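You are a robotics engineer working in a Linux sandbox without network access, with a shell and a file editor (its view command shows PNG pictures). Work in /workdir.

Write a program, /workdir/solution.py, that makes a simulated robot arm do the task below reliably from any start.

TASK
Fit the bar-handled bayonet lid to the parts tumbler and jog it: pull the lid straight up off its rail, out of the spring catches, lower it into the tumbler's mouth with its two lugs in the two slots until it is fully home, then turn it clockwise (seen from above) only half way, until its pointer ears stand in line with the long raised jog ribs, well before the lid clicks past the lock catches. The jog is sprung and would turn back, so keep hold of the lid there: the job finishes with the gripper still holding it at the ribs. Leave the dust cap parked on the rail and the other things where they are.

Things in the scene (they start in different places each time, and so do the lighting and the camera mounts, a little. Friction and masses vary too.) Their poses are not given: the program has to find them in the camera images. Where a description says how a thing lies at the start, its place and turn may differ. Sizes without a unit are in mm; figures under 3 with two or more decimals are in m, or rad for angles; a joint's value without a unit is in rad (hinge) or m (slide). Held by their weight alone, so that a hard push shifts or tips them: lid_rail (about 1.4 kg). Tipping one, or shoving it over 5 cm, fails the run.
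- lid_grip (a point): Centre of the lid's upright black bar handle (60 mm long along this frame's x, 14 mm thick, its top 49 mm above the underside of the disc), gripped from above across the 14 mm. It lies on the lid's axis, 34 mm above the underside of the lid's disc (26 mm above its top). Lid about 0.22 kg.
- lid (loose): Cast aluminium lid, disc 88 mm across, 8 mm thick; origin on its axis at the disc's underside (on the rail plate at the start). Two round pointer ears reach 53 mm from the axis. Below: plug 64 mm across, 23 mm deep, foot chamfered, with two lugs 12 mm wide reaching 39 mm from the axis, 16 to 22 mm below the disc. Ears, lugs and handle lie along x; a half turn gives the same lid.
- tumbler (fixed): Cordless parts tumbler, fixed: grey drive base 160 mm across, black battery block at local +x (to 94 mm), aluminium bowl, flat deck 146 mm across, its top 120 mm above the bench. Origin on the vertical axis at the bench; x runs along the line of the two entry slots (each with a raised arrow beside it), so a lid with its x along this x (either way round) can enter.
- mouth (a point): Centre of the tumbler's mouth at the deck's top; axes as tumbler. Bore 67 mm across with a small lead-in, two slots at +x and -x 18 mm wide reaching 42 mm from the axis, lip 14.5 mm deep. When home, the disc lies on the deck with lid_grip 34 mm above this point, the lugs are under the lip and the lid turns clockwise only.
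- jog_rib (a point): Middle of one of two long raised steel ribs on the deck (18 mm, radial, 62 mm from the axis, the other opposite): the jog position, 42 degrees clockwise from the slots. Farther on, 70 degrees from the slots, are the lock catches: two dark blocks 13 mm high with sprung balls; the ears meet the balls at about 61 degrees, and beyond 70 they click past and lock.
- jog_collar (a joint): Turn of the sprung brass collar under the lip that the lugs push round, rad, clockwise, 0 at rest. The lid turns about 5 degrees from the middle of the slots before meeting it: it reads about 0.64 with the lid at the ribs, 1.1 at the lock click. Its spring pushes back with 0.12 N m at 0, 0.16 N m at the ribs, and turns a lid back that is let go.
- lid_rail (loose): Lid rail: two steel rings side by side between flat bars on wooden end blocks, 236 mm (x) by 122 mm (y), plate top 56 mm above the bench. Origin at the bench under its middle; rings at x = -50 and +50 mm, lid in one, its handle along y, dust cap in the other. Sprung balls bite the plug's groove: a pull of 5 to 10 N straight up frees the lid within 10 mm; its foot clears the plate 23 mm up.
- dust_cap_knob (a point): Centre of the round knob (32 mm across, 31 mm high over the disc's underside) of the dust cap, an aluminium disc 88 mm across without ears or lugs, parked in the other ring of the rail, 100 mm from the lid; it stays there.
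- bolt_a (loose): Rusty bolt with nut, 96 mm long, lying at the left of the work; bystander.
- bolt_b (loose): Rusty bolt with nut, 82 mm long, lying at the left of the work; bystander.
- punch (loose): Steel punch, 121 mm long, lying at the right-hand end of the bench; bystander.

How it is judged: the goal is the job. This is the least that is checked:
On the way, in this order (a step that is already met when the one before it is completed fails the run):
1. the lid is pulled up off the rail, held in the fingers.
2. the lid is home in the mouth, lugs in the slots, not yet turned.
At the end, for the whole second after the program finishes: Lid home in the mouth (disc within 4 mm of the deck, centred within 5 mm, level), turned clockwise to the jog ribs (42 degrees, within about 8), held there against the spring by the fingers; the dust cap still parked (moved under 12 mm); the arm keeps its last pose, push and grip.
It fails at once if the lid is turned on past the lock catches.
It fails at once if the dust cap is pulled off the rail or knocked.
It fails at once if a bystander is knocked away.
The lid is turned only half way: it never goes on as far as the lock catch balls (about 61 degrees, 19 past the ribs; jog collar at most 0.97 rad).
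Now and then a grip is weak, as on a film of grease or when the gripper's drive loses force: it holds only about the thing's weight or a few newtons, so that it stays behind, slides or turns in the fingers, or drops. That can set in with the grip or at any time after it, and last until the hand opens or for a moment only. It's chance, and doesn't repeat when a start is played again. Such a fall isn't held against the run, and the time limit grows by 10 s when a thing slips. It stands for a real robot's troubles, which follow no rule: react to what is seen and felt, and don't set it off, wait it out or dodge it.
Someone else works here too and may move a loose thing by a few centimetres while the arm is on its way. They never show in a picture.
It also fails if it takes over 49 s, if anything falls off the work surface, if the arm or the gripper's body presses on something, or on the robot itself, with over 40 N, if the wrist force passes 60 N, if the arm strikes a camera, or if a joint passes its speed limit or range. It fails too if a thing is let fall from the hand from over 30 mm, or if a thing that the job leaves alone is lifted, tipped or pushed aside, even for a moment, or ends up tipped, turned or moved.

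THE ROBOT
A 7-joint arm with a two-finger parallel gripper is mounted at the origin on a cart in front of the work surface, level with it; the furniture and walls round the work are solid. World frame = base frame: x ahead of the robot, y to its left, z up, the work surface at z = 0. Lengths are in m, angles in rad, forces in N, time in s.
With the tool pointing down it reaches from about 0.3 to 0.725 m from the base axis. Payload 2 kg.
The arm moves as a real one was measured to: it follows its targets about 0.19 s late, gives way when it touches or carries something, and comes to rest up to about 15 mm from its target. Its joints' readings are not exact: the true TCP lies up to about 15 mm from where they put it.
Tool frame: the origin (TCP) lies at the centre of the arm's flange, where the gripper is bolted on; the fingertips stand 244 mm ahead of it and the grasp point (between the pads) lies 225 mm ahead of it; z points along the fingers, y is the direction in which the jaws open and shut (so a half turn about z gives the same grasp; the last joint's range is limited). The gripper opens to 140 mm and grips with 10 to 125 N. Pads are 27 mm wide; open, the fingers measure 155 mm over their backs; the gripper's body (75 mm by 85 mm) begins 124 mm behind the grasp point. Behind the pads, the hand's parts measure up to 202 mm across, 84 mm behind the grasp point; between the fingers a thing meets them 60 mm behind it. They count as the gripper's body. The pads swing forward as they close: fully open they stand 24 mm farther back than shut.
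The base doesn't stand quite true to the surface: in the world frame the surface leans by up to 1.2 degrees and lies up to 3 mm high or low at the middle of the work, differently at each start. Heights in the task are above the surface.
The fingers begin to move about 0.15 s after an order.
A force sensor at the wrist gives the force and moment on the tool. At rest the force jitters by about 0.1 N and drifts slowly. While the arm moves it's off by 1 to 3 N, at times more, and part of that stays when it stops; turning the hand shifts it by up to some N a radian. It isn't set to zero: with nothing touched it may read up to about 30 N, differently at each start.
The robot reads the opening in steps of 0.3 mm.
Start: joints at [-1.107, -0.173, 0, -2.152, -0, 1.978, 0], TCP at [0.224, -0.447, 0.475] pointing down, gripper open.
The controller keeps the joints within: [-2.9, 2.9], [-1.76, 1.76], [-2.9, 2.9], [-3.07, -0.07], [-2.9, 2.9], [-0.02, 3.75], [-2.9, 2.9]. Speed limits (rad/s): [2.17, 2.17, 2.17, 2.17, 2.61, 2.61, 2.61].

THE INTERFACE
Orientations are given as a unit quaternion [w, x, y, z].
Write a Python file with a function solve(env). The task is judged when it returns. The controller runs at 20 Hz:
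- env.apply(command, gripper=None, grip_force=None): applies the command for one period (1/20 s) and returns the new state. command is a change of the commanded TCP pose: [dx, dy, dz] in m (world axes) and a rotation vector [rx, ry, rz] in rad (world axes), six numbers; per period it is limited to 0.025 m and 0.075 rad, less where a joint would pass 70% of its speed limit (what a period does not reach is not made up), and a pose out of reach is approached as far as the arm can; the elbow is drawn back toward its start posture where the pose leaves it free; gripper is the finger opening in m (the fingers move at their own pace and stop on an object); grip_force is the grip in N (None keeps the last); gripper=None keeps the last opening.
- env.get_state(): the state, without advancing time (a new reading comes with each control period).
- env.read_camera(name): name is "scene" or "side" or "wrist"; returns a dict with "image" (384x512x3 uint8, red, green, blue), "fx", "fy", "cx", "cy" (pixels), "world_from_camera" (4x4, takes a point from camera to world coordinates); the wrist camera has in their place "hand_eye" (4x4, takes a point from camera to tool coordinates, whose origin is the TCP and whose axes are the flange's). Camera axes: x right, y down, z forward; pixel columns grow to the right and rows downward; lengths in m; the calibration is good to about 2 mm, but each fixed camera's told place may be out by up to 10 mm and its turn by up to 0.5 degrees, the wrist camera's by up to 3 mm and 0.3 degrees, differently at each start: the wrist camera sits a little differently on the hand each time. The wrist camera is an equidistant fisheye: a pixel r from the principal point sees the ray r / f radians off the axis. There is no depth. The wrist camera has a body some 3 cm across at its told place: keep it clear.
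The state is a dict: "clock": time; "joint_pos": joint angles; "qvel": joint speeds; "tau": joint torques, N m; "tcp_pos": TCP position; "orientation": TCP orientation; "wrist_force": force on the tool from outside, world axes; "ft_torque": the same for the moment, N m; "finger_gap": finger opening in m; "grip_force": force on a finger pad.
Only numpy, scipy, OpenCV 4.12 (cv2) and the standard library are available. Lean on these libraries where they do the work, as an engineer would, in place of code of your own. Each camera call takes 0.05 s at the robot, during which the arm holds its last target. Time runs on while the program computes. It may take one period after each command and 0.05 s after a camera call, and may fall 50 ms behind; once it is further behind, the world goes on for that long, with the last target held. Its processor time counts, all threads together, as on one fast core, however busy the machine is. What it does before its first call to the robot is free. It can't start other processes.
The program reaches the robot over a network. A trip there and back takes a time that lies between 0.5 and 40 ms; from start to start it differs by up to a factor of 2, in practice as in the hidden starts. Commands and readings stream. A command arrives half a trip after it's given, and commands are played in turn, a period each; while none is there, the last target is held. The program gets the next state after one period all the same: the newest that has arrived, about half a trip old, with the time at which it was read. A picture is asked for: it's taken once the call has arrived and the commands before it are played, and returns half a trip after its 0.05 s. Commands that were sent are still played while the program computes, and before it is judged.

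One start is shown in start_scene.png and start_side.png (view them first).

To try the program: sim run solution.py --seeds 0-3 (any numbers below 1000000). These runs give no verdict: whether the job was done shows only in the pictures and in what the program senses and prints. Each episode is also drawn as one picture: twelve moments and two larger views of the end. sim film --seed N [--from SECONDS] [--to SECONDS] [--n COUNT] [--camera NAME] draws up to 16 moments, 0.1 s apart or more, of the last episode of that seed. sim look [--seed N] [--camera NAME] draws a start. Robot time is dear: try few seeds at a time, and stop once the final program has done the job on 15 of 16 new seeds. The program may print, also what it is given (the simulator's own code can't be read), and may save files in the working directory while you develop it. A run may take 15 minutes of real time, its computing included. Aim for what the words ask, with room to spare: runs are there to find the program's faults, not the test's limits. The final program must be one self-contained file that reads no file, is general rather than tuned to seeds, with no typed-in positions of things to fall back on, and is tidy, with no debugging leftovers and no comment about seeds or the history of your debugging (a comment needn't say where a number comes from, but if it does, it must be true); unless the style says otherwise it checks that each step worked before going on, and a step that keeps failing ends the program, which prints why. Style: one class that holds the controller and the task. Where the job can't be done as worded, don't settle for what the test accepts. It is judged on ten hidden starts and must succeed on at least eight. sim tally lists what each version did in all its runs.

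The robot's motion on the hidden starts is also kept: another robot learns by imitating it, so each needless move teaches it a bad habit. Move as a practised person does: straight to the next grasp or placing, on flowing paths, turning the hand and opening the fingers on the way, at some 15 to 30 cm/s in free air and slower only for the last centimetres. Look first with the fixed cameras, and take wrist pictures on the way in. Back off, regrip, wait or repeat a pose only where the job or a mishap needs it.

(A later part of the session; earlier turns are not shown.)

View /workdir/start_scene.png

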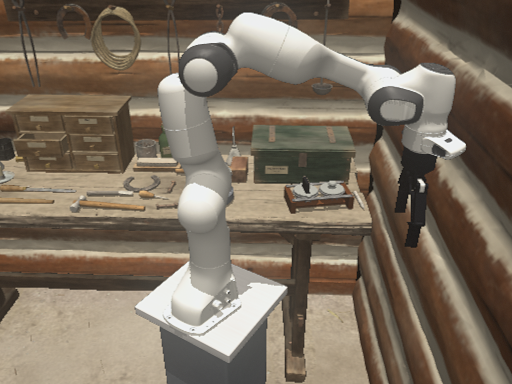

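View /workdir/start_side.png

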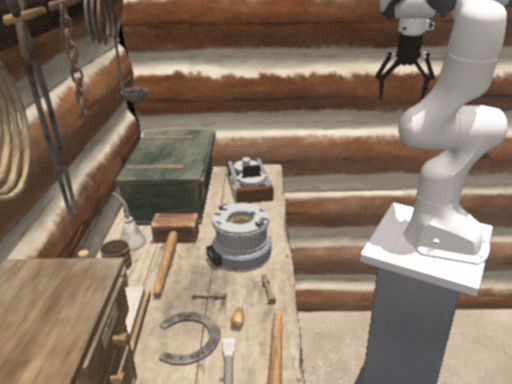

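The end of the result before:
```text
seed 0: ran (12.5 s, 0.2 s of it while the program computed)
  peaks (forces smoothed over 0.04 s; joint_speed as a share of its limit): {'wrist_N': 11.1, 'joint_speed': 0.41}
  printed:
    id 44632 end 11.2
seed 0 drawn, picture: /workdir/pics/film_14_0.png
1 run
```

```bash
cd /workdir; python3 an.py 44632 2 20 1
```

View /workdir/v.png

View /workdir/pics/film_14_0.png

```text
== 44632
0.34 --- grasp 
2.04    [ 407.9 -129.8  244.3] y-1.4 e[-36.2 -46.7   4.8  -0.8   0.4 -10.4] tr[-2.5  4.3  0.5  0.2 -0.3  0.4] F[0.0 0.0 0.0] M[0.0 0.0 0.0] g60.0 0
2.09    [ 413.2 -117.8  243.6] y0.9 e[-42.4 -53.8   5.9  -0.9   0.3 -11.8] tr[-2.4  4.3  0.5  0.2 -0.3  0.4] F[-1.6 -0.2  0.2] M[ 0.3 -1.0  0.2] g60.0 0
2.22    [429.2 -87.7 241.9] y7.1 e[-37.9 -42.8   6.3  -1.1   0.0  -9.4] tr[-2.4  4.1  0.5  0.2 -0.3  0.4] F[-3.3 -1.7  1.1] M[ 2.3 -9.1  2.1] g60.0 0
2.27    [435.7 -76.0 241.1] y9.2 e[-38.7 -43.0   6.9  -1.1  -0.0  -9.7] tr[-2.3  3.8  0.5  0.2 -0.3  0.4] F[-1.2  1.6  1.6] M[ 19.6 -16.2   0.5] g60.0 0
2.32    [441.3 -65.7 240.1] y11.1 e[-40.2 -44.6   7.5  -1.1  -0.1 -10.1] tr[-2.2  3.7  0.4  0.2 -0.3  0.4] F[-2.8  0.4  2.6] M[-8.2  0.6 -3.8] g60.0 0
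2.37    [447.6 -55.3 239.1] y13.3 e[-41.1 -46.2   8.4  -1.0  -0.2 -10.3] tr[-2.1  3.5  0.4  0.2 -0.3  0.3] F[-3.1 -1.5 -0.3] M[-11.4  -4.3  -2.5] g60.0 0
2.42    [454.3 -44.5 238.1] y15.5 e[-41.6 -47.1   9.4  -0.8  -0.3 -10.4] tr[-2.0  3.4  0.4  0.3 -0.3  0.3] F[-1.6 -1.3  0.5] M[-12.3  -5.1  -2.7] g60.0 0
2.47    [461.2 -32.9 236.9] y17.8 e[-46.1 -54.5  12.0  -0.7  -0.4 -11.9] tr[-1.9  3.3  0.3  0.3 -0.3  0.3] F[-2.1 -1.2  0.8] M[-12.8  -7.2  -4.0] g60.0 0
2.54 lid [566.9  38.6  56.6] yaw 40.9 tilt [ 0.1 -0.2] s 0.72 | 0.6638176441192627
2.59    [479.6  -1.2 233.1] y23.8 e[-43.6 -30.1  12.2  -0.0  -0.5  -9.2] tr[-1.8  3.2  0.3  0.3 -0.3  0.3] F[-3.1 -1.8  0.9] M[ -6.0 -16.8  -1.8] g60.0 0
2.64    [486.3  11.4 231.1] y25.7 e[-46.9 -19.3  12.8   0.2  -0.5  -9.0] tr[-1.8  2.8  0.3  0.3 -0.3  0.3] F[-1.0 -0.2  0.1] M[ 10.8 -24.7  -4.7] g60.0 0
2.69    [492.3  21.1 229.0] y27.6 e[-50.1 -13.1  14.0   0.3  -0.5  -9.0] tr[-1.7  2.6  0.3  0.3 -0.3  0.3] F[-3.6 -0.7 -0.2] M[ 2.4  0.6 -4.6] g60.0 0
2.74    [499.3  28.1 227.3] y29.7 e[-51.3 -10.5  16.5   0.2  -0.5  -8.7] tr[-1.5  2.3  0.2  0.3 -0.3  0.3] F[-2.0  1.0 -1.7] M[ 4.2 -4.0 -4.1] g60.0 0
2.79    [507.2  33.1 225.7] y31.6 e[-50.3  -9.8  20.7   0.2  -0.6  -8.3] tr[-1.2  1.9  0.1  0.3 -0.3  0.3] F[-1.9 -0.6 -0.7] M[-0.8 -7.9 -3.5] g60.0 0
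2.84    [515.7  36.7 223.8] y33.5 e[-46.1  -8.1  33.3   0.1  -0.6  -7.3] tr[-0.9  1.6  0.0  0.3 -0.3  0.3] F[-2.5 -2.2  1.1] M[ -8.8 -11.2  -4.9] g60.0 0
2.92 lid [567.1  39.6  57.0] yaw 40.2 tilt [-0.0 -0.2] s 0.69 | 0.6076868772506714
2.97    [537.6  43.4 213.9] y37.4 e[-25.5  -0.1  38.0   0.2  -0.8  -3.2] tr[-0.9  1.4 -0.1  0.3 -0.2  0.2] F[-0.4 -1.5  2.7] M[-11.2 -33.6  -5.9] g60.0 0
3.02    [544.1  45.6 206.9] y38.4 e[-20.0   3.1  39.0   0.4  -0.7  -2.2] tr[-0.8  1.1 -0.2  0.2 -0.2  0.2] F[-1.9 -4.5  2.2] M[-11.6 -31.8  -5.7] g60.0 0
3.07    [548.8  46.9 199.1] y38.9 e[-16.0   5.1  38.8   0.5  -0.5  -1.5] tr[-0.8  0.7 -0.3  0.2 -0.2  0.2] F[-1.2 -1.1  1.5] M[ -7.5 -27.9  -6.8] g60.0 0
3.12    [552.7  47.2 190.3] y39.3 e[-12.8   5.9  41.3   0.6  -0.4  -1.1] tr[-0.7  0.4 -0.4  0.2 -0.2  0.1] F[-0.6 -2.0  0.2] M[-12.1 -29.1  -6.5] g60.0 0
3.19 lid [565.7  40.8  57.8] yaw 39.1 tilt [-0.3  0.2] s 0.68 | 0.5590075850486755
3.24    [558.9  45.1 167.7] y39.6 e[-6.6  3.9 28.7  0.8  0.0 -0.5] tr[-0.7  0.2 -0.2  0.2 -0.2  0.1] F[-1.0 -3.3  0.5] M[-21.5 -29.4  -7.4] g60.0 0
3.29    [560.4  44.2 159.6] y39.6 e[-5.2  3.1 26.0  0.9  0.2 -0.2] tr[-0.7  0.0  0.2  0.1 -0.2  0.1] F[-1.5 -3.1 -1.0] M[-25.0 -25.5  -7.8] g60.0 0
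3.34    [561.4  43.5 152.7] y39.6 e[-4.2  2.5 24.2  1.0  0.4  0.0] tr[-0.7 -0.1  0.5  0.1 -0.2  0.1] F[-1.7 -3.8 -0.4] M[-20.8 -24.2  -8.3] g60.0 0
3.39    [562.5  43.0 146.6] y39.7 e[-3.1  2.0 22.7  1.0  0.4  0.2] tr[-0.7 -0.3  0.8  0.0 -0.2  0.1] F[-2.4 -3.2  0.6] M[-21.9 -25.7  -7.6] g60.0 0
3.44    [563.2  42.6 140.9] y39.7 e[-2.5  1.7 24.0  1.1  0.5  0.3] tr[-0.6 -0.4  1.1 -0.0 -0.3  0.1] F[-2.1 -2.9  0.8] M[-22.5 -25.5  -8.1] g60.0 0
3.52 lid [564.8  42.2  58.0] yaw 39.9 tilt [-0.5  0.3] s 0.71 | 0.5355367064476013
3.57    [563.9  42.0 128.5] y39.8 e[-1.5  0.8 17.7  1.0  0.5  0.3] tr[-0.6 -0.5  1.5 -0.1 -0.3  0.1] F[-1.9 -4.0  0.0] M[-22.9 -25.6  -6.9] g60.0 0
3.62    [563.7  42.1 124.3] y39.9 e[-1.6  0.6 16.8  1.0  0.5  0.3] tr[-0.5 -0.6  1.9 -0.2 -0.3  0.1] F[-2.5 -3.2 -1.4] M[-25.0 -23.4  -8.2] g60.0 0
3.67    [563.4  42.2 120.8] y40.0 e[-1.7  0.5 16.4  1.0  0.5  0.3] tr[-0.4 -0.7  2.2 -0.3 -0.4  0.1] F[-2.4 -2.9 -0.1] M[-20.4 -22.6  -7.4] g60.0 0
3.72    [563.5  42.3 117.7] y40.0 e[-1.6  0.5 16.2  1.0  0.5  0.3] tr[-0.3 -0.8  2.4 -0.3 -0.4  0.0] F[-2.4 -2.9  0.2] M[-22.0 -24.8  -8.1] g60.0 0
3.77    [563.4  42.5 114.8] y40.1 e[-1.6  0.6 16.0  0.9  0.5  0.3] tr[-0.1 -0.9  2.4 -0.4 -0.5 -0.0] F[-2.0 -3.1  0.5] M[-20.9 -23.1  -7.6] g60.0 0
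3.82    [563.4  42.6 112.0] y40.2 e[-1.6  0.6 15.7  0.8  0.4  0.4] tr[ 0.1 -1.0  2.2 -0.5 -0.5 -0.1] F[-1.1 -2.8  0.3] M[-19.9 -24.6  -8.1] g60.0 0
3.87    [563.4  42.7 109.4] y40.2 e[-1.6  0.7 15.4  0.8  0.4  0.4] tr[ 0.3 -1.1  2.0 -0.6 -0.6 -0.1] F[-1.8 -2.7  0.1] M[-19.3 -22.3  -6.8] g60.0 0
3.92    [563.3  42.8 107.0] y40.2 e[-1.6  0.7 14.5  0.7  0.4  0.4] tr[ 0.5 -1.2  1.7 -0.7 -0.6 -0.2] F[-1.9 -2.5 -0.3] M[-18.2 -22.1  -8.4] g60.0 0
3.97    [563.4  42.8 104.6] y40.2 e[-1.5  0.7 12.6  0.6  0.3  0.4] tr[ 0.7 -1.4  1.2 -0.7 -0.6 -0.2] F[-2.5 -2.7  0.1] M[-16.3 -21.6  -6.8] g60.0 0
4.02    [563.4  42.9 102.2] y40.2 e[-1.4  0.7 10.2  0.5  0.3  0.3] tr[ 0.9 -1.5  0.8 -0.8 -0.7 -0.3] F[-2.6 -1.8  0.8] M[-16.2 -22.4  -8.7] g60.0 0
4.07    [563.4  42.9 100.1] y40.2 e[-1.4  0.7  8.0  0.4  0.2  0.3] tr[ 1.1 -1.6  0.3 -0.9 -0.7 -0.4] F[-2.2 -2.6  1.2] M[-15.4 -21.6  -8.3] g60.0 0
4.12    [563.4  42.8  98.2] y40.2 e[-1.4  0.6  6.2  0.3  0.2  0.3] tr[ 1.3 -1.7 -0.2 -0.9 -0.7 -0.4] F[-1.8 -3.2  0.2] M[-17.0 -22.1  -8.6] g60.0 0
4.17    [563.5  42.8  96.8] y40.1 e[-1.4  0.6  4.8  0.2  0.2  0.3] tr[ 1.5 -1.8 -0.5 -0.9 -0.8 -0.5] F[-2.3 -3.1  0.1] M[-16.1 -22.2  -7.0] g60.0 0
4.22    [563.6  42.7  95.8] y40.1 e[-1.3  0.5  3.8  0.2  0.2  0.2] tr[ 1.7 -1.9 -0.9 -1.0 -0.8 -0.5] F[-1.7 -2.8  0.5] M[-14.8 -21.6  -7.7] g60.0 0
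4.27    [563.8  42.6  95.2] y40.1 e[-1.0  0.4  3.2  0.1  0.2  0.2] tr[ 1.8 -2.0 -1.2 -1.0 -0.8 -0.5] F[-1.7 -2.9  0.4] M[-16.7 -21.3  -7.3] g60.0 0
4.32    [564.1  42.5  94.8] y40.0 e[-0.8  0.3  2.8  0.1  0.1  0.1] tr[ 2.0 -2.1 -1.5 -1.0 -0.9 -0.5] F[-1.8 -2.5  0.0] M[-16.1 -22.9  -7.0] g55.9 0
4.37    [564.4  42.4  94.6] y40.0 e[-0.5  0.2  2.5  0.0  0.1  0.1] tr[ 2.0 -2.1 -1.5 -1.0 -0.9 -0.5] F[-2.3 -2.6 -0.3] M[-16.1 -21.0  -6.5] g43.9 0
4.42    [564.6  42.3  94.4] y39.9 e[-0.2  0.1  2.4 -0.0  0.1  0.0] tr[ 2.0 -2.1 -1.5 -1.0 -0.9 -0.5] F[-2.4 -2.4  0.1] M[-15.4 -22.2  -7.9] g31.3 0
4.47    [564.9  42.1  94.3] y39.9 e[ 0.0 -0.1  2.2 -0.1  0.0  0.0] tr[ 2.0 -2.1 -1.5 -1.0 -0.9 -0.5] F[-2.1 -2.4 -0.2] M[-15.3 -21.4  -7.8] g19.0 0
4.52    [565.2  42.2  94.8] y39.8 e[ 0.4  0.1  2.8 -0.1 -0.0 -0.0] tr[ 2.0 -2.1 -1.5 -1.0 -0.9 -0.5] F[-2.0 -2.1  0.2] M[ 14.5  -3.7 -12.9] g12.0 60
4.59 grip [564.8  43.0  58.1] yaw 39.9 tilt [ 0.1 -0.1] s 0.66 | [  0.2   0.8 -36.6] yaw 0.0 tilt [-0.1 -0.2]
4.59 --- carry 
4.64    [564.9  42.6  94.4] y39.9 e[ 0.0  0.4  0.4 -0.2 -0.0 -0.0] tr[ 2.0 -2.1 -1.8 -1.0 -0.9 -0.5] F[-3.8 -2.4  5.3] M[ 1.8 34.4 -9.6] g12.0 60
4.69    [564.9  42.6  94.4] y39.9 e[ 0.0  0.4 -1.9 -0.3 -0.0 -0.0] tr[ 2.0 -2.2 -2.2 -0.9 -0.8 -0.5] F[-4.2 -2.5  5.1] M[ 3.1 33.6 -9.2] g12.0 60
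4.74    [564.9  42.6  94.4] y39.9 e[ 0.0  0.4 -4.5 -0.3 -0.0  0.0] tr[ 2.0 -2.2 -2.4 -0.9 -0.8 -0.5] F[-3.7 -2.2  3.9] M[12.0 18.3 -7.7] g12.0 60
4.79    [564.9  42.5  94.5] y39.9 e[ 0.1  0.3 -7.5 -0.3 -0.0  0.0] tr[ 1.9 -2.3 -2.5 -0.8 -0.8 -0.5] F[-3.3 -2.2  2.7] M[18.5  8.9 -6.7] g12.0 60
4.84    [564.9  42.5  94.5] y39.9 e[  0.1   0.3 -11.0  -0.4  -0.0   0.0] tr[ 1.9 -2.3 -2.4 -0.8 -0.8 -0.5] F[-3.0 -1.8  1.7] M[22.9  0.3 -5.8] g12.0 60
4.89    [564.9  42.4  94.6] y39.9 e[  0.1   0.2 -15.0  -0.4  -0.0   0.0] tr[ 1.9 -2.4 -2.1 -0.7 -0.8 -0.5] F[-3.0 -2.0  0.4] M[20.8  6.0 -6.2] g12.0 60
4.94    [565.0  42.3  94.7] y39.9 e[  0.2   0.1 -19.5  -0.4  -0.1   0.0] tr[ 1.9 -2.4 -1.4 -0.7 -0.8 -0.6] F[-3.4 -1.6 -0.7] M[34.2 27.0 -9.6] g12.0 60
4.99    [565.1  42.2  94.8] y39.9 e[  0.2   0.0 -24.6  -0.5  -0.1   0.0] tr[ 1.9 -2.4 -0.4 -0.6 -0.8 -0.6] F[-3.7 -1.6 -2.3] M[ 39.5  44.3 -12.9] g12.0 60
5.04    [565.2  42.2  95.1] y39.9 e[  0.4   0.0 -30.5  -0.5  -0.1   0.0] tr[ 1.8 -2.4  0.8 -0.6 -0.8 -0.6] F[-4.8 -1.6 -2.9] M[ 48.1  68.0 -15.4] g12.0 60
5.09    [565.1  42.2  96.0] y39.9 e[  0.3  -0.0 -36.7  -0.5  -0.1   0.1] tr[ 1.8 -2.4  2.3 -0.5 -0.8 -0.6] F[-4.3 -1.1 -4.1] M[ 47.3  54.0 -14.2] g12.0 60
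5.14    [564.8  41.9  97.7] y39.9 e[ -0.1  -0.3 -43.0  -0.6  -0.1   0.1] tr[ 1.8 -2.3  3.9 -0.4 -0.8 -0.6] F[-4.8 -1.9 -7.0] M[ 40.1  29.5 -13.7] g12.0 59
5.19    [564.5  41.6 100.7] y39.9 e[ -0.3  -0.6 -49.3  -0.6  -0.1  -0.0] tr[ 1.8 -2.3  5.5 -0.4 -0.8 -0.6] F[-4.3 -2.5 -5.2] M[ 52.0  30.4 -12.6] g12.0 59
5.24    [564.5  41.3 105.6] y39.7 e[ -0.3  -0.8 -55.1  -0.7  -0.0  -0.1] tr[ 1.9 -2.2  7.0 -0.3 -0.8 -0.6] F[-3.4 -2.2 -3.7] M[ 56.3  39.5 -16.4] g12.0 60
5.29    [565.0  41.3 112.9] y39.6 e[  0.2  -0.9 -60.1  -0.7  -0.0  -0.3] tr[ 1.8 -2.2  8.3 -0.3 -0.8 -0.5] F[-2.7 -2.3 -4.7] M[27.0 13.9 -9.5] g12.0 60
5.34    [566.7  40.3 122.6] y39.5 e[  2.3  -3.2 -62.7  -0.8  -0.2  -0.3] tr[ 1.8 -2.1  9.3 -0.3 -0.8 -0.5] F[-2.2 -2.3 -3.2] M[ -6.2 -18.2  -6.9] g12.0 60
5.39    [568.6  38.9 134.5] y39.3 e[  6.4 -10.0 -61.7  -0.9  -0.4   0.2] tr[ 1.6 -1.9 10.0 -0.2 -0.7 -0.5] F[-2.6 -1.5 -4.4] M[-11.0 -25.9  -8.2] g12.0 60
5.44    [570.1  37.7 148.0] y39.1 e[ 11.3 -20.0 -56.4  -1.0  -0.5   1.0] tr[ 1.4 -1.7 10.5 -0.2 -0.7 -0.5] F[-2.2 -3.0 -2.1] M[-15.7 -25.8  -6.1] g12.0 60
5.49    [571.1  37.3 162.5] y38.9 e[ 16.3 -30.8 -47.4  -1.0  -0.6   2.1] tr[ 1.1 -1.5 10.9 -0.1 -0.7 -0.4] F[-2.1 -4.8 -0.8] M[-28.5 -27.7  -7.2] g12.0 60
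5.54    [571.2  38.7 177.1] y38.8 e[ 20.8 -40.6 -36.5  -1.0  -0.7   3.2] tr[ 0.8 -1.1 11.0 -0.1 -0.7 -0.4] F[-1.5 -4.0  0.2] M[-35.7 -29.4  -5.7] g12.0 60
5.59    [570.5  42.4 190.7] y38.4 e[ 24.5 -48.3 -25.3  -0.9  -0.9   4.2] tr[ 0.5 -0.7 11.0 -0.1 -0.6 -0.4] F[-2.8 -3.6  0.7] M[-38.7 -28.0  -5.3] g12.0 60
5.64    [568.7  48.6 202.4] y37.7 e[ 27.3 -53.6 -15.1  -0.8  -1.1   4.9] tr[ 0.1 -0.3 10.8 -0.1 -0.6 -0.4] F[-2.8 -4.8  0.1] M[-39.5 -27.3  -6.3] g12.0 60
5.69    [566.0  57.4 211.7] y36.9 e[ 29.0 -56.5  -6.6  -0.7  -1.2   5.4] tr[-0.3  0.1 10.5 -0.0 -0.6 -0.4] F[-0.8 -4.2  2.2] M[-39.2 -24.3  -5.7] g12.0 60
5.74    [562.3  68.5 218.5] y35.9 e[ 29.9 -57.0  -0.1  -0.6  -1.4   5.7] tr[-0.7  0.5 10.2 -0.0 -0.5 -0.5] F[-1.2 -5.0  1.3] M[-31.0 -16.2  -5.1] g12.0 60
5.79    [558.3  81.4 223.3] y34.8 e[ 30.4 -55.8   4.7  -0.5  -1.4   6.0] tr[-1.1  0.8  9.8  0.0 -0.5 -0.5] F[-1.4 -5.2  0.7] M[-23.1 -14.7  -6.8] g12.0 60
5.84    [554.2  95.5 226.2] y33.7 e[ 30.8 -53.4   7.6  -0.5  -1.4   6.3] tr[-1.4  0.9  9.4  0.0 -0.4 -0.5] F[-0.9 -4.0 -1.4] M[-14.7 -15.3  -6.0] g12.0 60
5.89    [549.8 109.9 227.3] y32.5 e[ 31.0 -50.6   8.7  -0.4  -1.4   6.5] tr[-1.7  1.0  9.1  0.0 -0.4 -0.5] F[-1.9 -4.3  0.8] M[ -8.3 -15.4  -5.3] g12.0 60
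5.94    [545.0 124.1 227.1] y31.3 e[ 33.4 -55.0   8.5  -0.3  -1.3   7.4] tr[-2.1  0.9  8.8  0.0 -0.4 -0.5] F[-0.1 -1.7 -0.2] M[ -4.7 -16.5  -5.4] g12.0 60
6.02 held [543.3 130.8 190.6] yaw 30.6 tilt [-1.2  0.0] s 0.70 | [  0.3   0.1 -35.9] yaw -0.0 tilt [-0.1 -0.3]
6.02 deck [454.6 363.6 123.5] yaw -1.3 tilt [-0.4 -0.1] s 0.85 | False
6.07    [531.0 157.7 223.7] y27.8 e[ 23.3 -35.6   4.4  -0.3  -0.9   6.0] tr[-2.1  0.7  8.7  0.0 -0.4 -0.5] F[-2.3  0.2 -1.1] M[ 4.9 -9.0 -7.5] g12.0 60
6.12    [525.6 169.6 222.3] y26.7 e[ 19.9 -32.6   2.4  -0.3  -0.7   6.3] tr[-2.2  0.3  8.6  0.0 -0.3 -0.5] F[-3.3  0.8 -2.0] M[26.7 -0.4 -3.0] g12.0 60
6.17    [521.0 179.5 221.2] y25.7 e[ 17.8 -32.4   1.0  -0.3  -0.6   6.8] tr[-2.3 -0.1  8.5  0.1 -0.3 -0.5] F[-3.5 -1.8 -1.2] M[ 3.6 -4.0 -4.6] g12.0 60
6.22    [517.3 188.1 220.7] y24.4 e[ 19.4 -40.7   0.2  -0.3  -0.5   7.7] tr[-2.3 -0.4  8.4  0.1 -0.3 -0.5] F[-2.9 -3.8 -1.5] M[-2.4 -5.3 -3.6] g12.0 60
6.29 held [516.3 191.9 185.2] yaw 23.8 tilt [-0.5  0.1] s 0.69 | [  0.1  -0.0 -35.5] yaw 0.1 tilt [-0.1 -0.3]
6.29 deck [455.3 364.1 126.2] yaw -1.5 tilt [-0.4 -0.1] s 0.85 | True
6.34    [509.4 208.5 220.7] y20.6 e[ 16.8 -37.8  -0.6  -0.3  -0.6   6.3] tr[-2.3 -0.7  8.4  0.1 -0.3 -0.5] F[-3.0 -2.4 -1.4] M[-9.2 -6.5 -7.6] g12.0 60
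6.39    [506.0 216.8 220.7] y19.5 e[ 16.5 -40.4  -1.2  -0.2  -0.6   6.7] tr[-2.3 -1.0  8.4  0.1 -0.3 -0.5] F[-2.6 -1.0 -2.2] M[ 8.3 -1.8 -2.8] g12.0 60
6.44    [502.6 224.5 220.7] y18.3 e[ 16.4 -43.8  -1.6  -0.2  -0.6   7.1] tr[-2.4 -1.2  8.4  0.1 -0.3 -0.5] F[-2.3 -2.0 -2.8] M[-15.5 -16.5  -3.3] g12.0 60
6.49    [499.1 232.6 220.9] y16.8 e[ 16.2 -46.5  -1.8  -0.2  -0.6   7.1] tr[-2.4 -1.3  8.4  0.1 -0.3 -0.5] F[-3.2 -2.1 -3.6] M[-17.7 -11.8  -4.4] g12.0 60
6.54    [495.3 241.5 221.3] y15.3 e[ 17.7 -54.0  -1.5  -0.2  -0.7   7.8] tr[-2.4 -1.3  8.4  0.1 -0.2 -0.5] F[-3.1 -3.5 -2.1] M[-16.1 -11.3  -3.4] g12.0 60
6.62 held [493.8 246.3 186.4] yaw 14.6 tilt [-0.7 -0.0] s 0.78 | [  0.1  -0.0 -35.3] yaw 0.0 tilt [-0.1 -0.3]
6.62 deck [455.1 365.2 127.8] yaw -1.2 tilt [-0.3 -0.1] s 0.90 | True
6.67    [484.9 267.9 223.8] y11.3 e[ 12.0 -41.9   1.1   0.1  -1.0   5.6] tr[-2.3 -1.5  8.3  0.1 -0.2 -0.5] F[ 0.2 -1.4 -2.0] M[-2.0 -5.2 -4.9] g12.0 60
6.72    [480.6 278.9 224.9] y10.2 e[ 10.1 -38.5   2.3   0.2  -1.1   5.4] tr[-2.2 -1.8  8.3  0.1 -0.2 -0.5] F[-1.2 -0.5 -0.3] M[22.0  4.3 -0.5] g12.0 60
6.77    [476.7 288.6 225.6] y9.2 e[  8.3 -35.9   3.5   0.3  -1.1   5.3] tr[-2.1 -1.9  8.2  0.1 -0.2 -0.4] F[-2.1 -1.5 -2.4] M[-3.2 -0.6 -1.6] g12.0 60
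6.82    [473.1 297.5 226.2] y8.0 e[  6.7 -33.3   4.7   0.4  -1.1   4.9] tr[-1.9 -2.1  8.1  0.1 -0.1 -0.4] F[-1.6 -1.3 -2.1] M[ 0.9  1.9 -2.1] g12.0 60
6.87    [469.8 305.8 226.5] y6.9 e[  6.5 -34.1   6.7   0.5  -1.1   4.9] tr[-1.7 -2.2  7.9  0.0 -0.1 -0.4] F[-1.8 -0.3  0.2] M[ 2.1  3.0 -1.3] g12.0 60
6.94 held [469.1 309.9 191.4] yaw 6.4 tilt [-1.0 -0.7] s 0.67 | [  0.1   0.0 -35.0] yaw -0.0 tilt [-0.1 -0.4]
6.94 deck [455.3 365.6 130.1] yaw -1.1 tilt [-0.1  0.1] s 0.95 | True
6.99    [463.3 324.4 225.7] y4.4 e[  2.4 -23.3   7.5   0.8  -0.9   3.3] tr[-1.5 -2.5  7.8  0.0 -0.1 -0.4] F[-1.4 -0.5 -1.1] M[ 2.5  1.4 -1.8] g12.0 60
7.04    [461.3 330.7 224.8] y3.7 e[  1.6 -21.0   7.7   0.9  -0.8   3.1] tr[-1.2 -2.9  7.6 -0.0 -0.1 -0.4] F[-2.0 -0.3 -1.1] M[12.3  2.5 -0.3] g12.0 60
7.09    [459.6 335.8 223.7] y3.0 e[  1.0 -19.5   8.0   1.0  -0.7   2.9] tr[-0.8 -3.2  7.5 -0.1 -0.0 -0.4] F[-2.4  0.0 -1.0] M[-3.9 -2.2 -0.6] g12.0 60
7.14    [458.2 340.3 222.5] y2.4 e[  0.6 -18.1   8.4   1.1  -0.5   2.5] tr[-0.5 -3.5  7.3 -0.1 -0.0 -0.4] F[-1.9  0.1 -0.2] M[-2.0 -3.6 -0.8] g12.0 60
7.19    [456.9 344.4 221.3] y1.8 e[  0.1 -16.5   9.0   1.1  -0.4   2.2] tr[-0.1 -3.7  7.1 -0.2  0.0 -0.4] F[-1.5 -0.1 -0.9] M[-2.9 -5.7 -0.5] g12.0 60
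7.24    [455.8 348.1 219.8] y1.3 e[ -0.4 -14.8   9.7   1.1  -0.3   2.0] tr[ 0.4 -3.8  6.9 -0.3  0.0 -0.4] F[-1.1  0.1 -2.7] M[-2.7 -7.1 -1.4] g12.0 60
7.29    [454.7 351.4 218.3] y0.8 e[ -0.8 -13.6  12.0   1.1  -0.2   1.8] tr[ 0.8 -3.8  6.6 -0.4  0.1 -0.4] F[-2.2  0.1 -2.2] M[26.1 -2.4 -3.5] g12.0 60
7.37 held [454.5 353.3 181.2] yaw 0.6 tilt [-0.1 -1.0] s 0.46 | [  0.3   0.1 -36.2] yaw -0.0 tilt [-0.1 -0.4]
7.37 deck [454.8 365.8 131.5] yaw -1.6 tilt [-0.1  0.0] s 0.96 | True
7.42    [452.3 357.6 213.5] y-0.0 e[-2.8 -8.2 10.6  0.9  0.1  1.2] tr[ 1.3 -4.0  6.6 -0.4  0.1 -0.3] F[-2.4 -0.1 -1.1] M[-0.7 -4.5 -0.6] g13.3 21
7.47 --- insert 
7.47    [451.5 359.1 211.3] y-0.2 e[-3.5 -6.8  8.7  0.7  0.3  1.0] tr[ 2.0 -4.1  6.5 -0.5  0.0 -0.3] F[-1.7  0.3 -2.2] M[  6.5 -12.1  -1.8] g11.4 65
7.52    [450.9 360.0 209.1] y-0.4 e[-3.9 -6.1  5.6  0.6  0.4  1.2] tr[ 2.6 -4.1  6.5 -0.6 -0.0 -0.3] F[-1.3 -0.0 -1.8] M[ 5.8 -9.2 -1.2] g11.4 65
7.57    [450.6 360.3 207.1] y-0.6 e[-4.2 -5.7  5.1  0.5  0.5  1.0] tr[ 3.4 -3.8  6.5 -0.6 -0.1 -0.3] F[-1.3  0.2 -2.4] M[ 3.9 -8.0 -1.2] g11.4 65
7.62    [450.7 360.3 205.4] y-0.8 e[-4.1 -5.7  4.9  0.4  0.6  0.8] tr[ 4.1 -3.4  6.5 -0.7 -0.2 -0.4] F[-1.5 -0.3 -2.5] M[ 1.9 -9.5 -1.4] g11.4 65
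7.67    [451.1 360.1 204.2] y-1.0 e[-3.7 -5.9  5.2  0.3  0.7  0.6] tr[ 4.7 -2.9  6.5 -0.7 -0.3 -0.4] F[-1.7 -0.1 -2.8] M[  2.6 -12.8  -1.4] g11.4 65
7.72    [451.7 359.8 203.3] y-1.1 e[-3.1 -6.2  5.8  0.2  0.7  0.5] tr[ 5.2 -2.2  6.5 -0.7 -0.4 -0.4] F[-1.2 -0.0 -2.2] M[  1.7 -13.7  -1.4] g11.4 65
7.79 held [452.1 358.8 168.3] yaw -1.3 tilt [0.7 0.0] s 0.48 | [  0.6  -0.7 -34.6] yaw -0.1 tilt [-0.2 -0.3]
7.79 deck [454.3 366.5 130.8] yaw -1.8 tilt [-0.1 -0.0] s 0.94 | True
7.84    [453.2 359.1 201.4] y-1.3 e[-1.1 -7.6  6.1 -0.1  0.7  0.5] tr[ 5.5 -1.4  6.5 -0.7 -0.5 -0.4] F[-0.9 -0.5 -1.6] M[  0.6 -16.0  -1.1] g11.4 65
7.89    [453.4 359.0 200.6] y-1.4 e[-0.9 -7.7  6.8 -0.2  0.7  0.4] tr[ 5.7 -0.5  6.5 -0.7 -0.6 -0.4] F[-0.8 -0.3 -1.5] M[  1.8 -15.8  -0.8] g11.4 65
7.94    [453.4 359.1 199.8] y-1.4 e[-0.9 -7.6  7.5 -0.3  0.7  0.3] tr[ 5.9  0.5  6.5 -0.7 -0.7 -0.5] F[-1.2 -0.3 -1.5] M[  2.8 -15.7  -1.9] g11.4 65
7.99    [453.2 359.3 198.9] y-1.5 e[-1.1 -7.5  8.1 -0.3  0.8  0.3] tr[ 6.1  1.4  6.5 -0.6 -0.8 -0.5] F[-1.8 -1.1 -1.8] M[  3.2 -15.8  -1.1] g11.4 65
8.04    [452.9 359.5 197.9] y-1.6 e[-1.4 -7.2  7.1 -0.4  0.8  0.2] tr[ 6.4  2.4  6.5 -0.6 -0.9 -0.5] F[-1.5 -0.4 -1.9] M[  2.9 -13.9  -1.1] g11.4 65
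8.09    [452.7 360.1 196.8] y-1.6 e[-1.6 -6.7  6.0 -0.5  0.8  0.2] tr[ 6.6  3.3  6.5 -0.5 -1.0 -0.5] F[-1.5 -0.2 -1.4] M[  3.0 -12.3  -1.2] g11.4 65
8.14    [452.7 360.9 195.7] y-1.6 e[-1.6 -5.8  4.9 -0.5  0.8  0.1] tr[ 6.9  4.1  6.5 -0.4 -1.1 -0.5] F[-1.8 -0.8 -1.7] M[  5.4 -12.5  -0.6] g11.4 65
8.19    [452.8 362.0 194.8] y-1.7 e[-1.5 -4.7  4.0 -0.5  0.7  0.1] tr[ 7.1  4.8  6.5 -0.3 -1.2 -0.5] F[-1.4 -0.1 -1.6] M[  5.6 -13.6  -0.3] g11.4 65
8.24    [452.9 363.1 194.0] y-1.7 e[-1.4 -3.6  3.2 -0.5  0.6  0.1] tr[ 7.3  5.3  6.5 -0.3 -1.3 -0.5] F[-1.5 -0.6 -1.5] M[  5.3 -11.5  -0.1] g11.4 65
8.29    [453.1 364.2 193.4] y-1.7 e[-1.2 -2.6  2.6 -0.4  0.5  0.1] tr[ 7.5  5.7  6.5 -0.2 -1.4 -0.5] F[-1.2 -0.5 -2.1] M[  6.4 -10.6  -0.6] g11.4 65
8.34    [453.3 365.2 193.1] y-1.7 e[-1.0 -1.6  2.3 -0.4  0.4  0.1] tr[ 7.7  5.9  6.5 -0.1 -1.5 -0.6] F[-1.9 -0.9 -0.9] M[  5.8 -11.3  -0.1] g11.4 65
8.39    [453.6 366.0 193.0] y-1.7 e[-0.7 -0.7  2.2 -0.3  0.3  0.1] tr[ 7.8  6.0  6.5 -0.1 -1.5 -0.6] F[-1.7 -0.8 -1.3] M[ 6.0 -8.6 -0.4] g11.4 65
8.44    [454.0 366.7 193.0] y-1.7 e[-0.3 -0.0  3.7 -0.3  0.2  0.1] tr[ 7.8  6.0  6.5 -0.0 -1.6 -0.6] F[-2.1 -0.7 -1.7] M[ 6.7 -9.3  0.4] g11.4 65
8.49    [454.4 367.3 193.1] y-1.7 e[ 0.1  0.6  5.4 -0.2  0.1  0.1] tr[ 7.8  5.9  6.5 -0.0 -1.6 -0.6] F[-1.4 -0.5 -1.5] M[ 4.9 -9.0 -0.6] g11.4 65
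8.54    [454.8 367.8 193.2] y-1.7 e[ 0.5  1.0  6.9 -0.2  0.0  0.1] tr[ 7.8  5.9  6.5 -0.0 -1.6 -0.6] F[-1.3 -0.4 -1.8] M[ 4.1 -7.1 -0.3] g11.4 65
8.59    [455.3 368.1 193.2] y-1.7 e[ 1.0  1.4  8.4 -0.1 -0.1  0.0] tr[ 7.8  5.9  6.5 -0.0 -1.6 -0.6] F[-1.5 -0.6 -2.0] M[ 3.5 -6.8 -0.4] g11.4 65
8.64    [455.9 368.5 193.0] y-1.7 e[ 1.6  1.7  9.7 -0.1 -0.1  0.0] tr[ 7.8  5.9  6.5 -0.0 -1.6 -0.6] F[-1.7 -1.3 -1.8] M[ 3.4 -7.1 -0.2] g11.4 65
8.69    [456.5 368.8 192.5] y-1.7 e[ 2.2  2.0 10.7 -0.1 -0.2  0.0] tr[ 7.8  5.9  6.5 -0.0 -1.6 -0.6] F[-1.7 -0.7 -1.7] M[ 3.7 -7.4  0.2] g11.4 65
8.74    [457.1 369.0 191.7] y-1.8 e[ 2.8  2.2 11.4 -0.0 -0.2  0.0] tr[ 7.8  5.9  6.5 -0.0 -1.6 -0.6] F[-1.1 -0.6 -1.4] M[ 3.0 -6.6  0.3] g11.4 65
8.79    [457.6 369.2 190.6] y-1.8 e[ 3.3  2.4 11.8 -0.0 -0.3 -0.0] tr[ 7.8  5.9  6.5 -0.0 -1.6 -0.6] F[-0.8 -0.6 -1.7] M[ 2.1 -6.4  0.5] g11.4 65
8.84    [458.0 369.4 189.3] y-1.8 e[ 3.7  2.7 12.1 -0.0 -0.3 -0.0] tr[ 7.8  5.9  6.5 -0.0 -1.6 -0.6] F[-1.7 -0.4 -2.0] M[ 3.6 -8.2  0.3] g11.4 65
8.89    [458.4 369.6 187.9] y-1.8 e[ 4.1  2.9 12.1 -0.0 -0.3 -0.0] tr[ 7.8  5.9  6.5 -0.0 -1.6 -0.6] F[-1.6 -0.9 -1.8] M[ 3.1 -6.0 -0.0] g11.4 65
8.94    [458.9 370.0 187.0] y-1.8 e[ 4.6  3.2 12.8  0.0 -0.3 -0.0] tr[ 7.8  5.9  6.5 -0.0 -1.6 -0.6] F[-2.7 -1.7  4.7] M[-34.4   0.8  -3.3] g11.4 66
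8.99    [459.3 370.2 187.2] y-1.8 e[ 5.0  3.4 14.4  0.0 -0.4 -0.0] tr[ 7.8  5.9  6.5 -0.0 -1.6 -0.6] F[-3.5 -1.7  5.2] M[-23.0  54.1  -1.0] g11.4 66
9.04    [459.2 370.3 187.1] y-1.8 e[ 4.9  3.5 15.8  0.0 -0.4 -0.0] tr[ 7.8  5.9  6.5 -0.0 -1.6 -0.6] F[-3.5 -2.3  5.5] M[-55.1  41.1  -2.3] g11.4 66
9.09    [459.2 370.3 187.1] y-1.8 e[ 4.9  3.5 17.3 -0.0 -0.4 -0.0] tr[ 7.8  5.9  6.5 -0.0 -1.6 -0.6] F[-4.1 -2.2  6.6] M[-46.5  58.4  -2.5] g11.4 66
9.14    [459.2 370.3 187.0] y-1.8 e[ 4.9  3.5 17.2 -0.0 -0.4 -0.0] tr[ 7.8  5.9  6.5 -0.0 -1.6 -0.6] F[-4.0 -2.2  7.5] M[-55.9  64.9  -2.1] g11.4 66
9.19    [459.2 370.3 187.0] y-1.8 e[ 4.9  3.6 17.2 -0.1 -0.4 -0.0] tr[ 7.8  5.9  6.5 -0.0 -1.6 -0.6] F[-4.4 -2.7  8.2] M[-61.5  73.2  -2.6] g11.4 66
9.24    [459.2 370.3 187.0] y-1.8 e[ 4.8  3.6 17.2 -0.1 -0.5 -0.0] tr[ 7.8  5.9  6.5 -0.0 -1.6 -0.6] F[-4.4 -2.4  8.1] M[-58.4  72.9  -2.2] g11.4 66
9.29    [459.1 370.3 187.0] y-1.8 e[ 4.8  3.6 17.2 -0.1 -0.5 -0.0] tr[ 7.8  5.9  6.5 -0.0 -1.6 -0.6] F[-4.2 -2.5  8.0] M[-56.6  75.5  -2.5] g11.4 66
9.34    [459.1 370.3 187.0] y-1.8 e[ 4.8  3.6 17.2 -0.1 -0.5 -0.0] tr[ 7.8  5.9  6.5 -0.0 -1.6 -0.6] F[-4.2 -2.3  8.1] M[-55.1  77.4  -2.0] g11.4 66
9.42 held [460.1 370.0 148.7] yaw -1.9 tilt [-0.5  0.1] s 0.33 | [  0.7   0.0 -38.3] yaw -0.1 tilt [-0.1 -0.4]
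9.42 deck [453.9 367.3 129.5] yaw -1.6 tilt [-0.0 -0.1] s 0.90 | True
9.42 --- jog 
9.47    [459.1 370.4 187.0] y-1.8 e[ 4.8  3.6 17.2 -0.2 -0.5 -0.0] tr[ 7.8  5.9  6.5 -0.0 -1.6 -0.6] F[-4.4 -2.5  8.1] M[-53.7  78.1  -1.6] g11.4 66
9.52    [459.1 370.4 187.0] y-1.8 e[ 4.8  3.7 17.2 -0.2 -0.5  0.2] tr[ 7.8  5.9  6.5 -0.0 -1.6 -0.6] F[-4.4 -2.5  7.9] M[-56.7  75.6  -2.2] g11.4 66
9.57    [459.1 370.4 187.0] y-1.8 e[ 4.8  3.6 17.2 -0.2 -0.5  0.8] tr[ 7.8  5.9  6.5 -0.0 -1.6 -0.6] F[-4.4 -2.3  8.2] M[-50.0  81.8  -2.7] g11.4 66
9.62    [459.1 370.4 187.0] y-1.8 e[ 4.8  3.6 17.2 -0.2 -0.5  1.7] tr[ 7.8  5.9  6.5 -0.0 -1.6 -0.6] F[-4.4 -2.2  8.2] M[-45.0  84.7   0.4] g11.4 66
9.67    [459.1 370.4 187.0] y-1.9 e[ 4.8  3.7 17.2 -0.2 -0.6  2.8] tr[ 7.8  5.9  6.5 -0.0 -1.6 -0.6] F[-4.8 -2.3  8.3] M[-38.2  90.5   1.5] g11.4 67
9.72    [459.1 370.6 187.0] y-2.2 e[ 4.8  3.8 17.2 -0.2 -0.6  3.9] tr[ 7.8  5.9  6.5 -0.0 -1.6 -0.6] F[-5.1 -2.0  7.8] M[-32.9  94.4   3.6] g11.4 67
9.77    [459.0 370.8 187.0] y-2.7 e[ 4.7  4.0 17.2 -0.3 -0.6  5.1] tr[ 7.8  5.9  6.5 -0.0 -1.6 -0.7] F[-5.0 -1.4  8.3] M[-23.4 100.6   3.8] g11.4 67
9.82    [458.9 371.0 187.0] y-3.5 e[ 4.6  4.2 17.2 -0.3 -0.6  6.3] tr[ 7.8  5.9  6.5 -0.0 -1.6 -0.8] F[-4.4 -1.4  7.8] M[-19.9 102.2   6.2] g11.4 67
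9.87    [458.7 371.2 186.9] y-4.6 e[ 4.4  4.4 17.1 -0.3 -0.6  7.3] tr[ 7.8  5.9  6.5 -0.0 -1.6 -0.8] F[-5.0 -1.5  8.0] M[-27.0 103.6   7.2] g11.4 67
9.92    [458.7 371.2 186.9] y-5.9 e[ 4.4  4.5 17.1 -0.4 -0.7  8.3] tr[ 7.8  5.9  6.5 -0.0 -1.6 -0.9] F[-4.8 -1.3  7.9] M[-42.3 103.8   8.8] g11.4 67
9.97    [458.8 371.0 186.9] y-7.5 e[ 4.5  4.3 17.1 -0.4 -0.7  9.0] tr[ 7.8  5.9  6.5 -0.0 -1.6 -0.9] F[-6.3 -1.7  7.8] M[-49.5 119.9  10.9] g11.4 67
10.02    [459.0 370.8 186.9] y-9.3 e[ 4.7  4.0 17.1 -0.4 -0.7  9.7] tr[ 7.8  5.9  6.5 -0.0 -1.6 -1.0] F[-6.2 -1.3  7.7] M[-54.7 150.2  10.8] g11.4 67
10.07    [459.2 370.6 186.9] y-11.3 e[ 4.9  3.9 17.1 -0.5 -0.8 10.2] tr[ 7.8  5.9  6.5 -0.0 -1.6 -1.0] F[-5.9 -1.7  8.4] M[-69.7 175.8  11.9] g11.4 67
10.12    [459.2 370.5 186.9] y-13.4 e[ 4.9  3.7 17.1 -0.5 -0.8 10.6] tr[ 7.8  5.9  6.5 -0.0 -1.6 -1.1] F[-5.2 -2.6  8.6] M[-85.2 188.2  12.4] g11.4 67
10.17    [459.3 370.2 186.9] y-15.7 e[ 5.0  3.5 17.1 -0.6 -0.8 10.8] tr[ 7.8  5.9  6.5 -0.0 -1.6 -1.1] F[-6.5 -1.5  8.9] M[-86.1 187.3  11.6] g11.4 67
10.22    [459.3 369.9 186.9] y-18.1 e[ 5.0  3.2 17.1 -0.6 -0.8 10.9] tr[ 7.8  5.9  6.5 -0.0 -1.6 -1.1] F[-7.0 -2.1  8.9] M[-80.5 188.8  11.4] g11.4 67
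10.27    [459.3 369.7 186.8] y-20.5 e[ 5.0  3.0 17.0 -0.7 -0.9 10.8] tr[ 7.8  5.9  6.5 -0.0 -1.6 -1.1] F[-6.8 -2.6  8.5] M[-75.0 191.4  10.6] g11.4 67
10.32    [459.4 369.6 186.8] y-23.0 e[ 5.1  2.8 17.0 -0.7 -0.9 10.6] tr[ 7.8  5.9  6.5 -0.0 -1.6 -1.2] F[-5.9 -2.9  9.1] M[-71.5 192.7  10.6] g11.4 67
10.37    [459.4 369.5 186.8] y-25.4 e[ 5.1  2.8 17.0 -0.8 -0.9 10.3] tr[ 7.8  5.9  6.5 -0.0 -1.6 -1.2] F[-5.8 -2.7  8.3] M[-66.7 195.8  13.2] g11.4 67
10.42    [459.4 369.4 186.7] y-27.8 e[ 5.1  2.7 16.9 -0.8 -1.0  9.9] tr[ 7.8  5.9  6.5 -0.0 -1.6 -1.2] F[-5.4 -2.2  9.9] M[-103.1  182.7   16.4] g11.7 67
10.47    [459.6 369.0 186.7] y-30.1 e[ 5.2  2.3 16.9 -0.8 -1.0  9.3] tr[ 7.8  5.9  6.5 -0.0 -1.6 -1.2] F[-4.9 -1.9  9.5] M[-97.1 203.4  15.9] g11.7 67
10.52    [459.7 368.5 186.7] y-32.4 e[ 5.4  1.8 16.9 -0.9 -1.0  8.5] tr[ 7.8  5.9  6.5 -0.0 -1.6 -1.2] F[-5.5 -2.9  9.4] M[-93.6 204.6  16.1] g11.7 67
10.57    [459.8 368.1 186.7] y-34.5 e[ 5.5  1.4 16.9 -0.9 -1.0  7.6] tr[ 7.8  5.9  6.5 -0.0 -1.6 -1.2] F[-5.5 -3.2  9.7] M[-95.8 206.8  16.9] g11.7 67
10.62    [459.8 367.8 186.7] y-36.4 e[ 5.5  1.0 16.9 -1.0 -1.1  6.6] tr[ 7.8  5.9  6.5 -0.0 -1.6 -1.3] F[-4.9 -3.4  9.5] M[-94.6 203.8  15.8] g11.7 67
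10.67    [459.8 367.5 186.6] y-38.1 e[ 5.5  0.7 16.8 -1.0 -1.1  5.4] tr[ 7.8  5.9  6.5 -0.0 -1.6 -1.3] F[-4.4 -3.3 10.5] M[-94.4 203.2  15.9] g11.7 67
10.72    [459.8 367.3 186.6] y-39.6 e[ 5.5  0.5 16.8 -1.0 -1.1  4.1] tr[ 7.8  5.9  6.5 -0.0 -1.6 -1.3] F[-5.1 -3.0 10.7] M[-94.5 203.2  14.7] g11.7 67
10.77    [459.8 367.1 186.5] y-40.9 e[ 5.5  0.4 16.8 -1.0 -1.1  2.9] tr[ 7.8  5.9  6.5 -0.0 -1.6 -1.2] F[-5.9 -2.9  9.9] M[-93.8 203.8  15.3] g11.7 67
10.82    [459.8 367.0 186.5] y-41.9 e[ 5.5  0.3 16.7 -1.0 -1.2  1.9] tr[ 7.8  5.9  6.5 -0.0 -1.6 -1.2] F[-5.4 -3.2  9.4] M[-93.1 202.1  15.2] g11.7 67
10.87    [459.8 367.0 186.5] y-42.5 e[ 5.5  0.2 16.7 -1.0 -1.2  1.2] tr[ 7.8  5.9  6.5 -0.0 -1.6 -1.2] F[-5.6 -2.7  9.5] M[-93.3 201.3  14.7] g11.7 67
10.92    [459.7 366.9 186.4] y-43.0 e[ 5.4  0.2 16.6 -1.0 -1.2  0.8] tr[ 7.8  5.9  6.5 -0.0 -1.6 -1.2] F[-4.8 -2.6  9.4] M[-98.9 199.4  16.1] g11.7 67
10.97    [459.7 366.9 186.4] y-43.2 e[ 5.4  0.1 16.6 -1.1 -1.2  0.5] tr[ 7.8  5.9  6.5 -0.0 -1.6 -1.1] F[-5.0 -2.1  9.1] M[-96.4 195.6  17.2] g11.7 67
11.02    [459.7 366.9 186.4] y-43.4 e[ 5.4  0.1 16.6 -1.1 -1.2  0.4] tr[ 7.8  5.9  6.5 -0.0 -1.6 -1.1] F[-4.9 -2.4  9.1] M[-95.1 198.6  16.3] g11.7 67
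11.07    [459.7 366.9 186.4] y-43.5 e[ 5.4  0.1 16.6 -1.1 -1.2  0.3] tr[ 7.8  5.9  6.5 -0.0 -1.6 -1.1] F[-5.0 -2.2  9.1] M[-97.8 198.1  16.1] g11.7 67
11.12    [459.7 366.9 186.4] y-43.5 e[ 5.4  0.1 16.6 -1.1 -1.2  0.2] tr[ 7.8  5.9  6.5 -0.0 -1.6 -1.1] F[-5.4 -2.5  9.1] M[-96.5 199.6  17.2] g11.7 67
11.19 held [461.1 365.5 147.3] yaw -43.5 tilt [-1.2  1.0] s 0.50 | [  1.0   0.3 -39.2] yaw -0.0 tilt [-0.1 -0.4]
11.19 deck [453.8 367.2 129.9] yaw -1.3 tilt [0.0 0.0] s 0.94 | True
```

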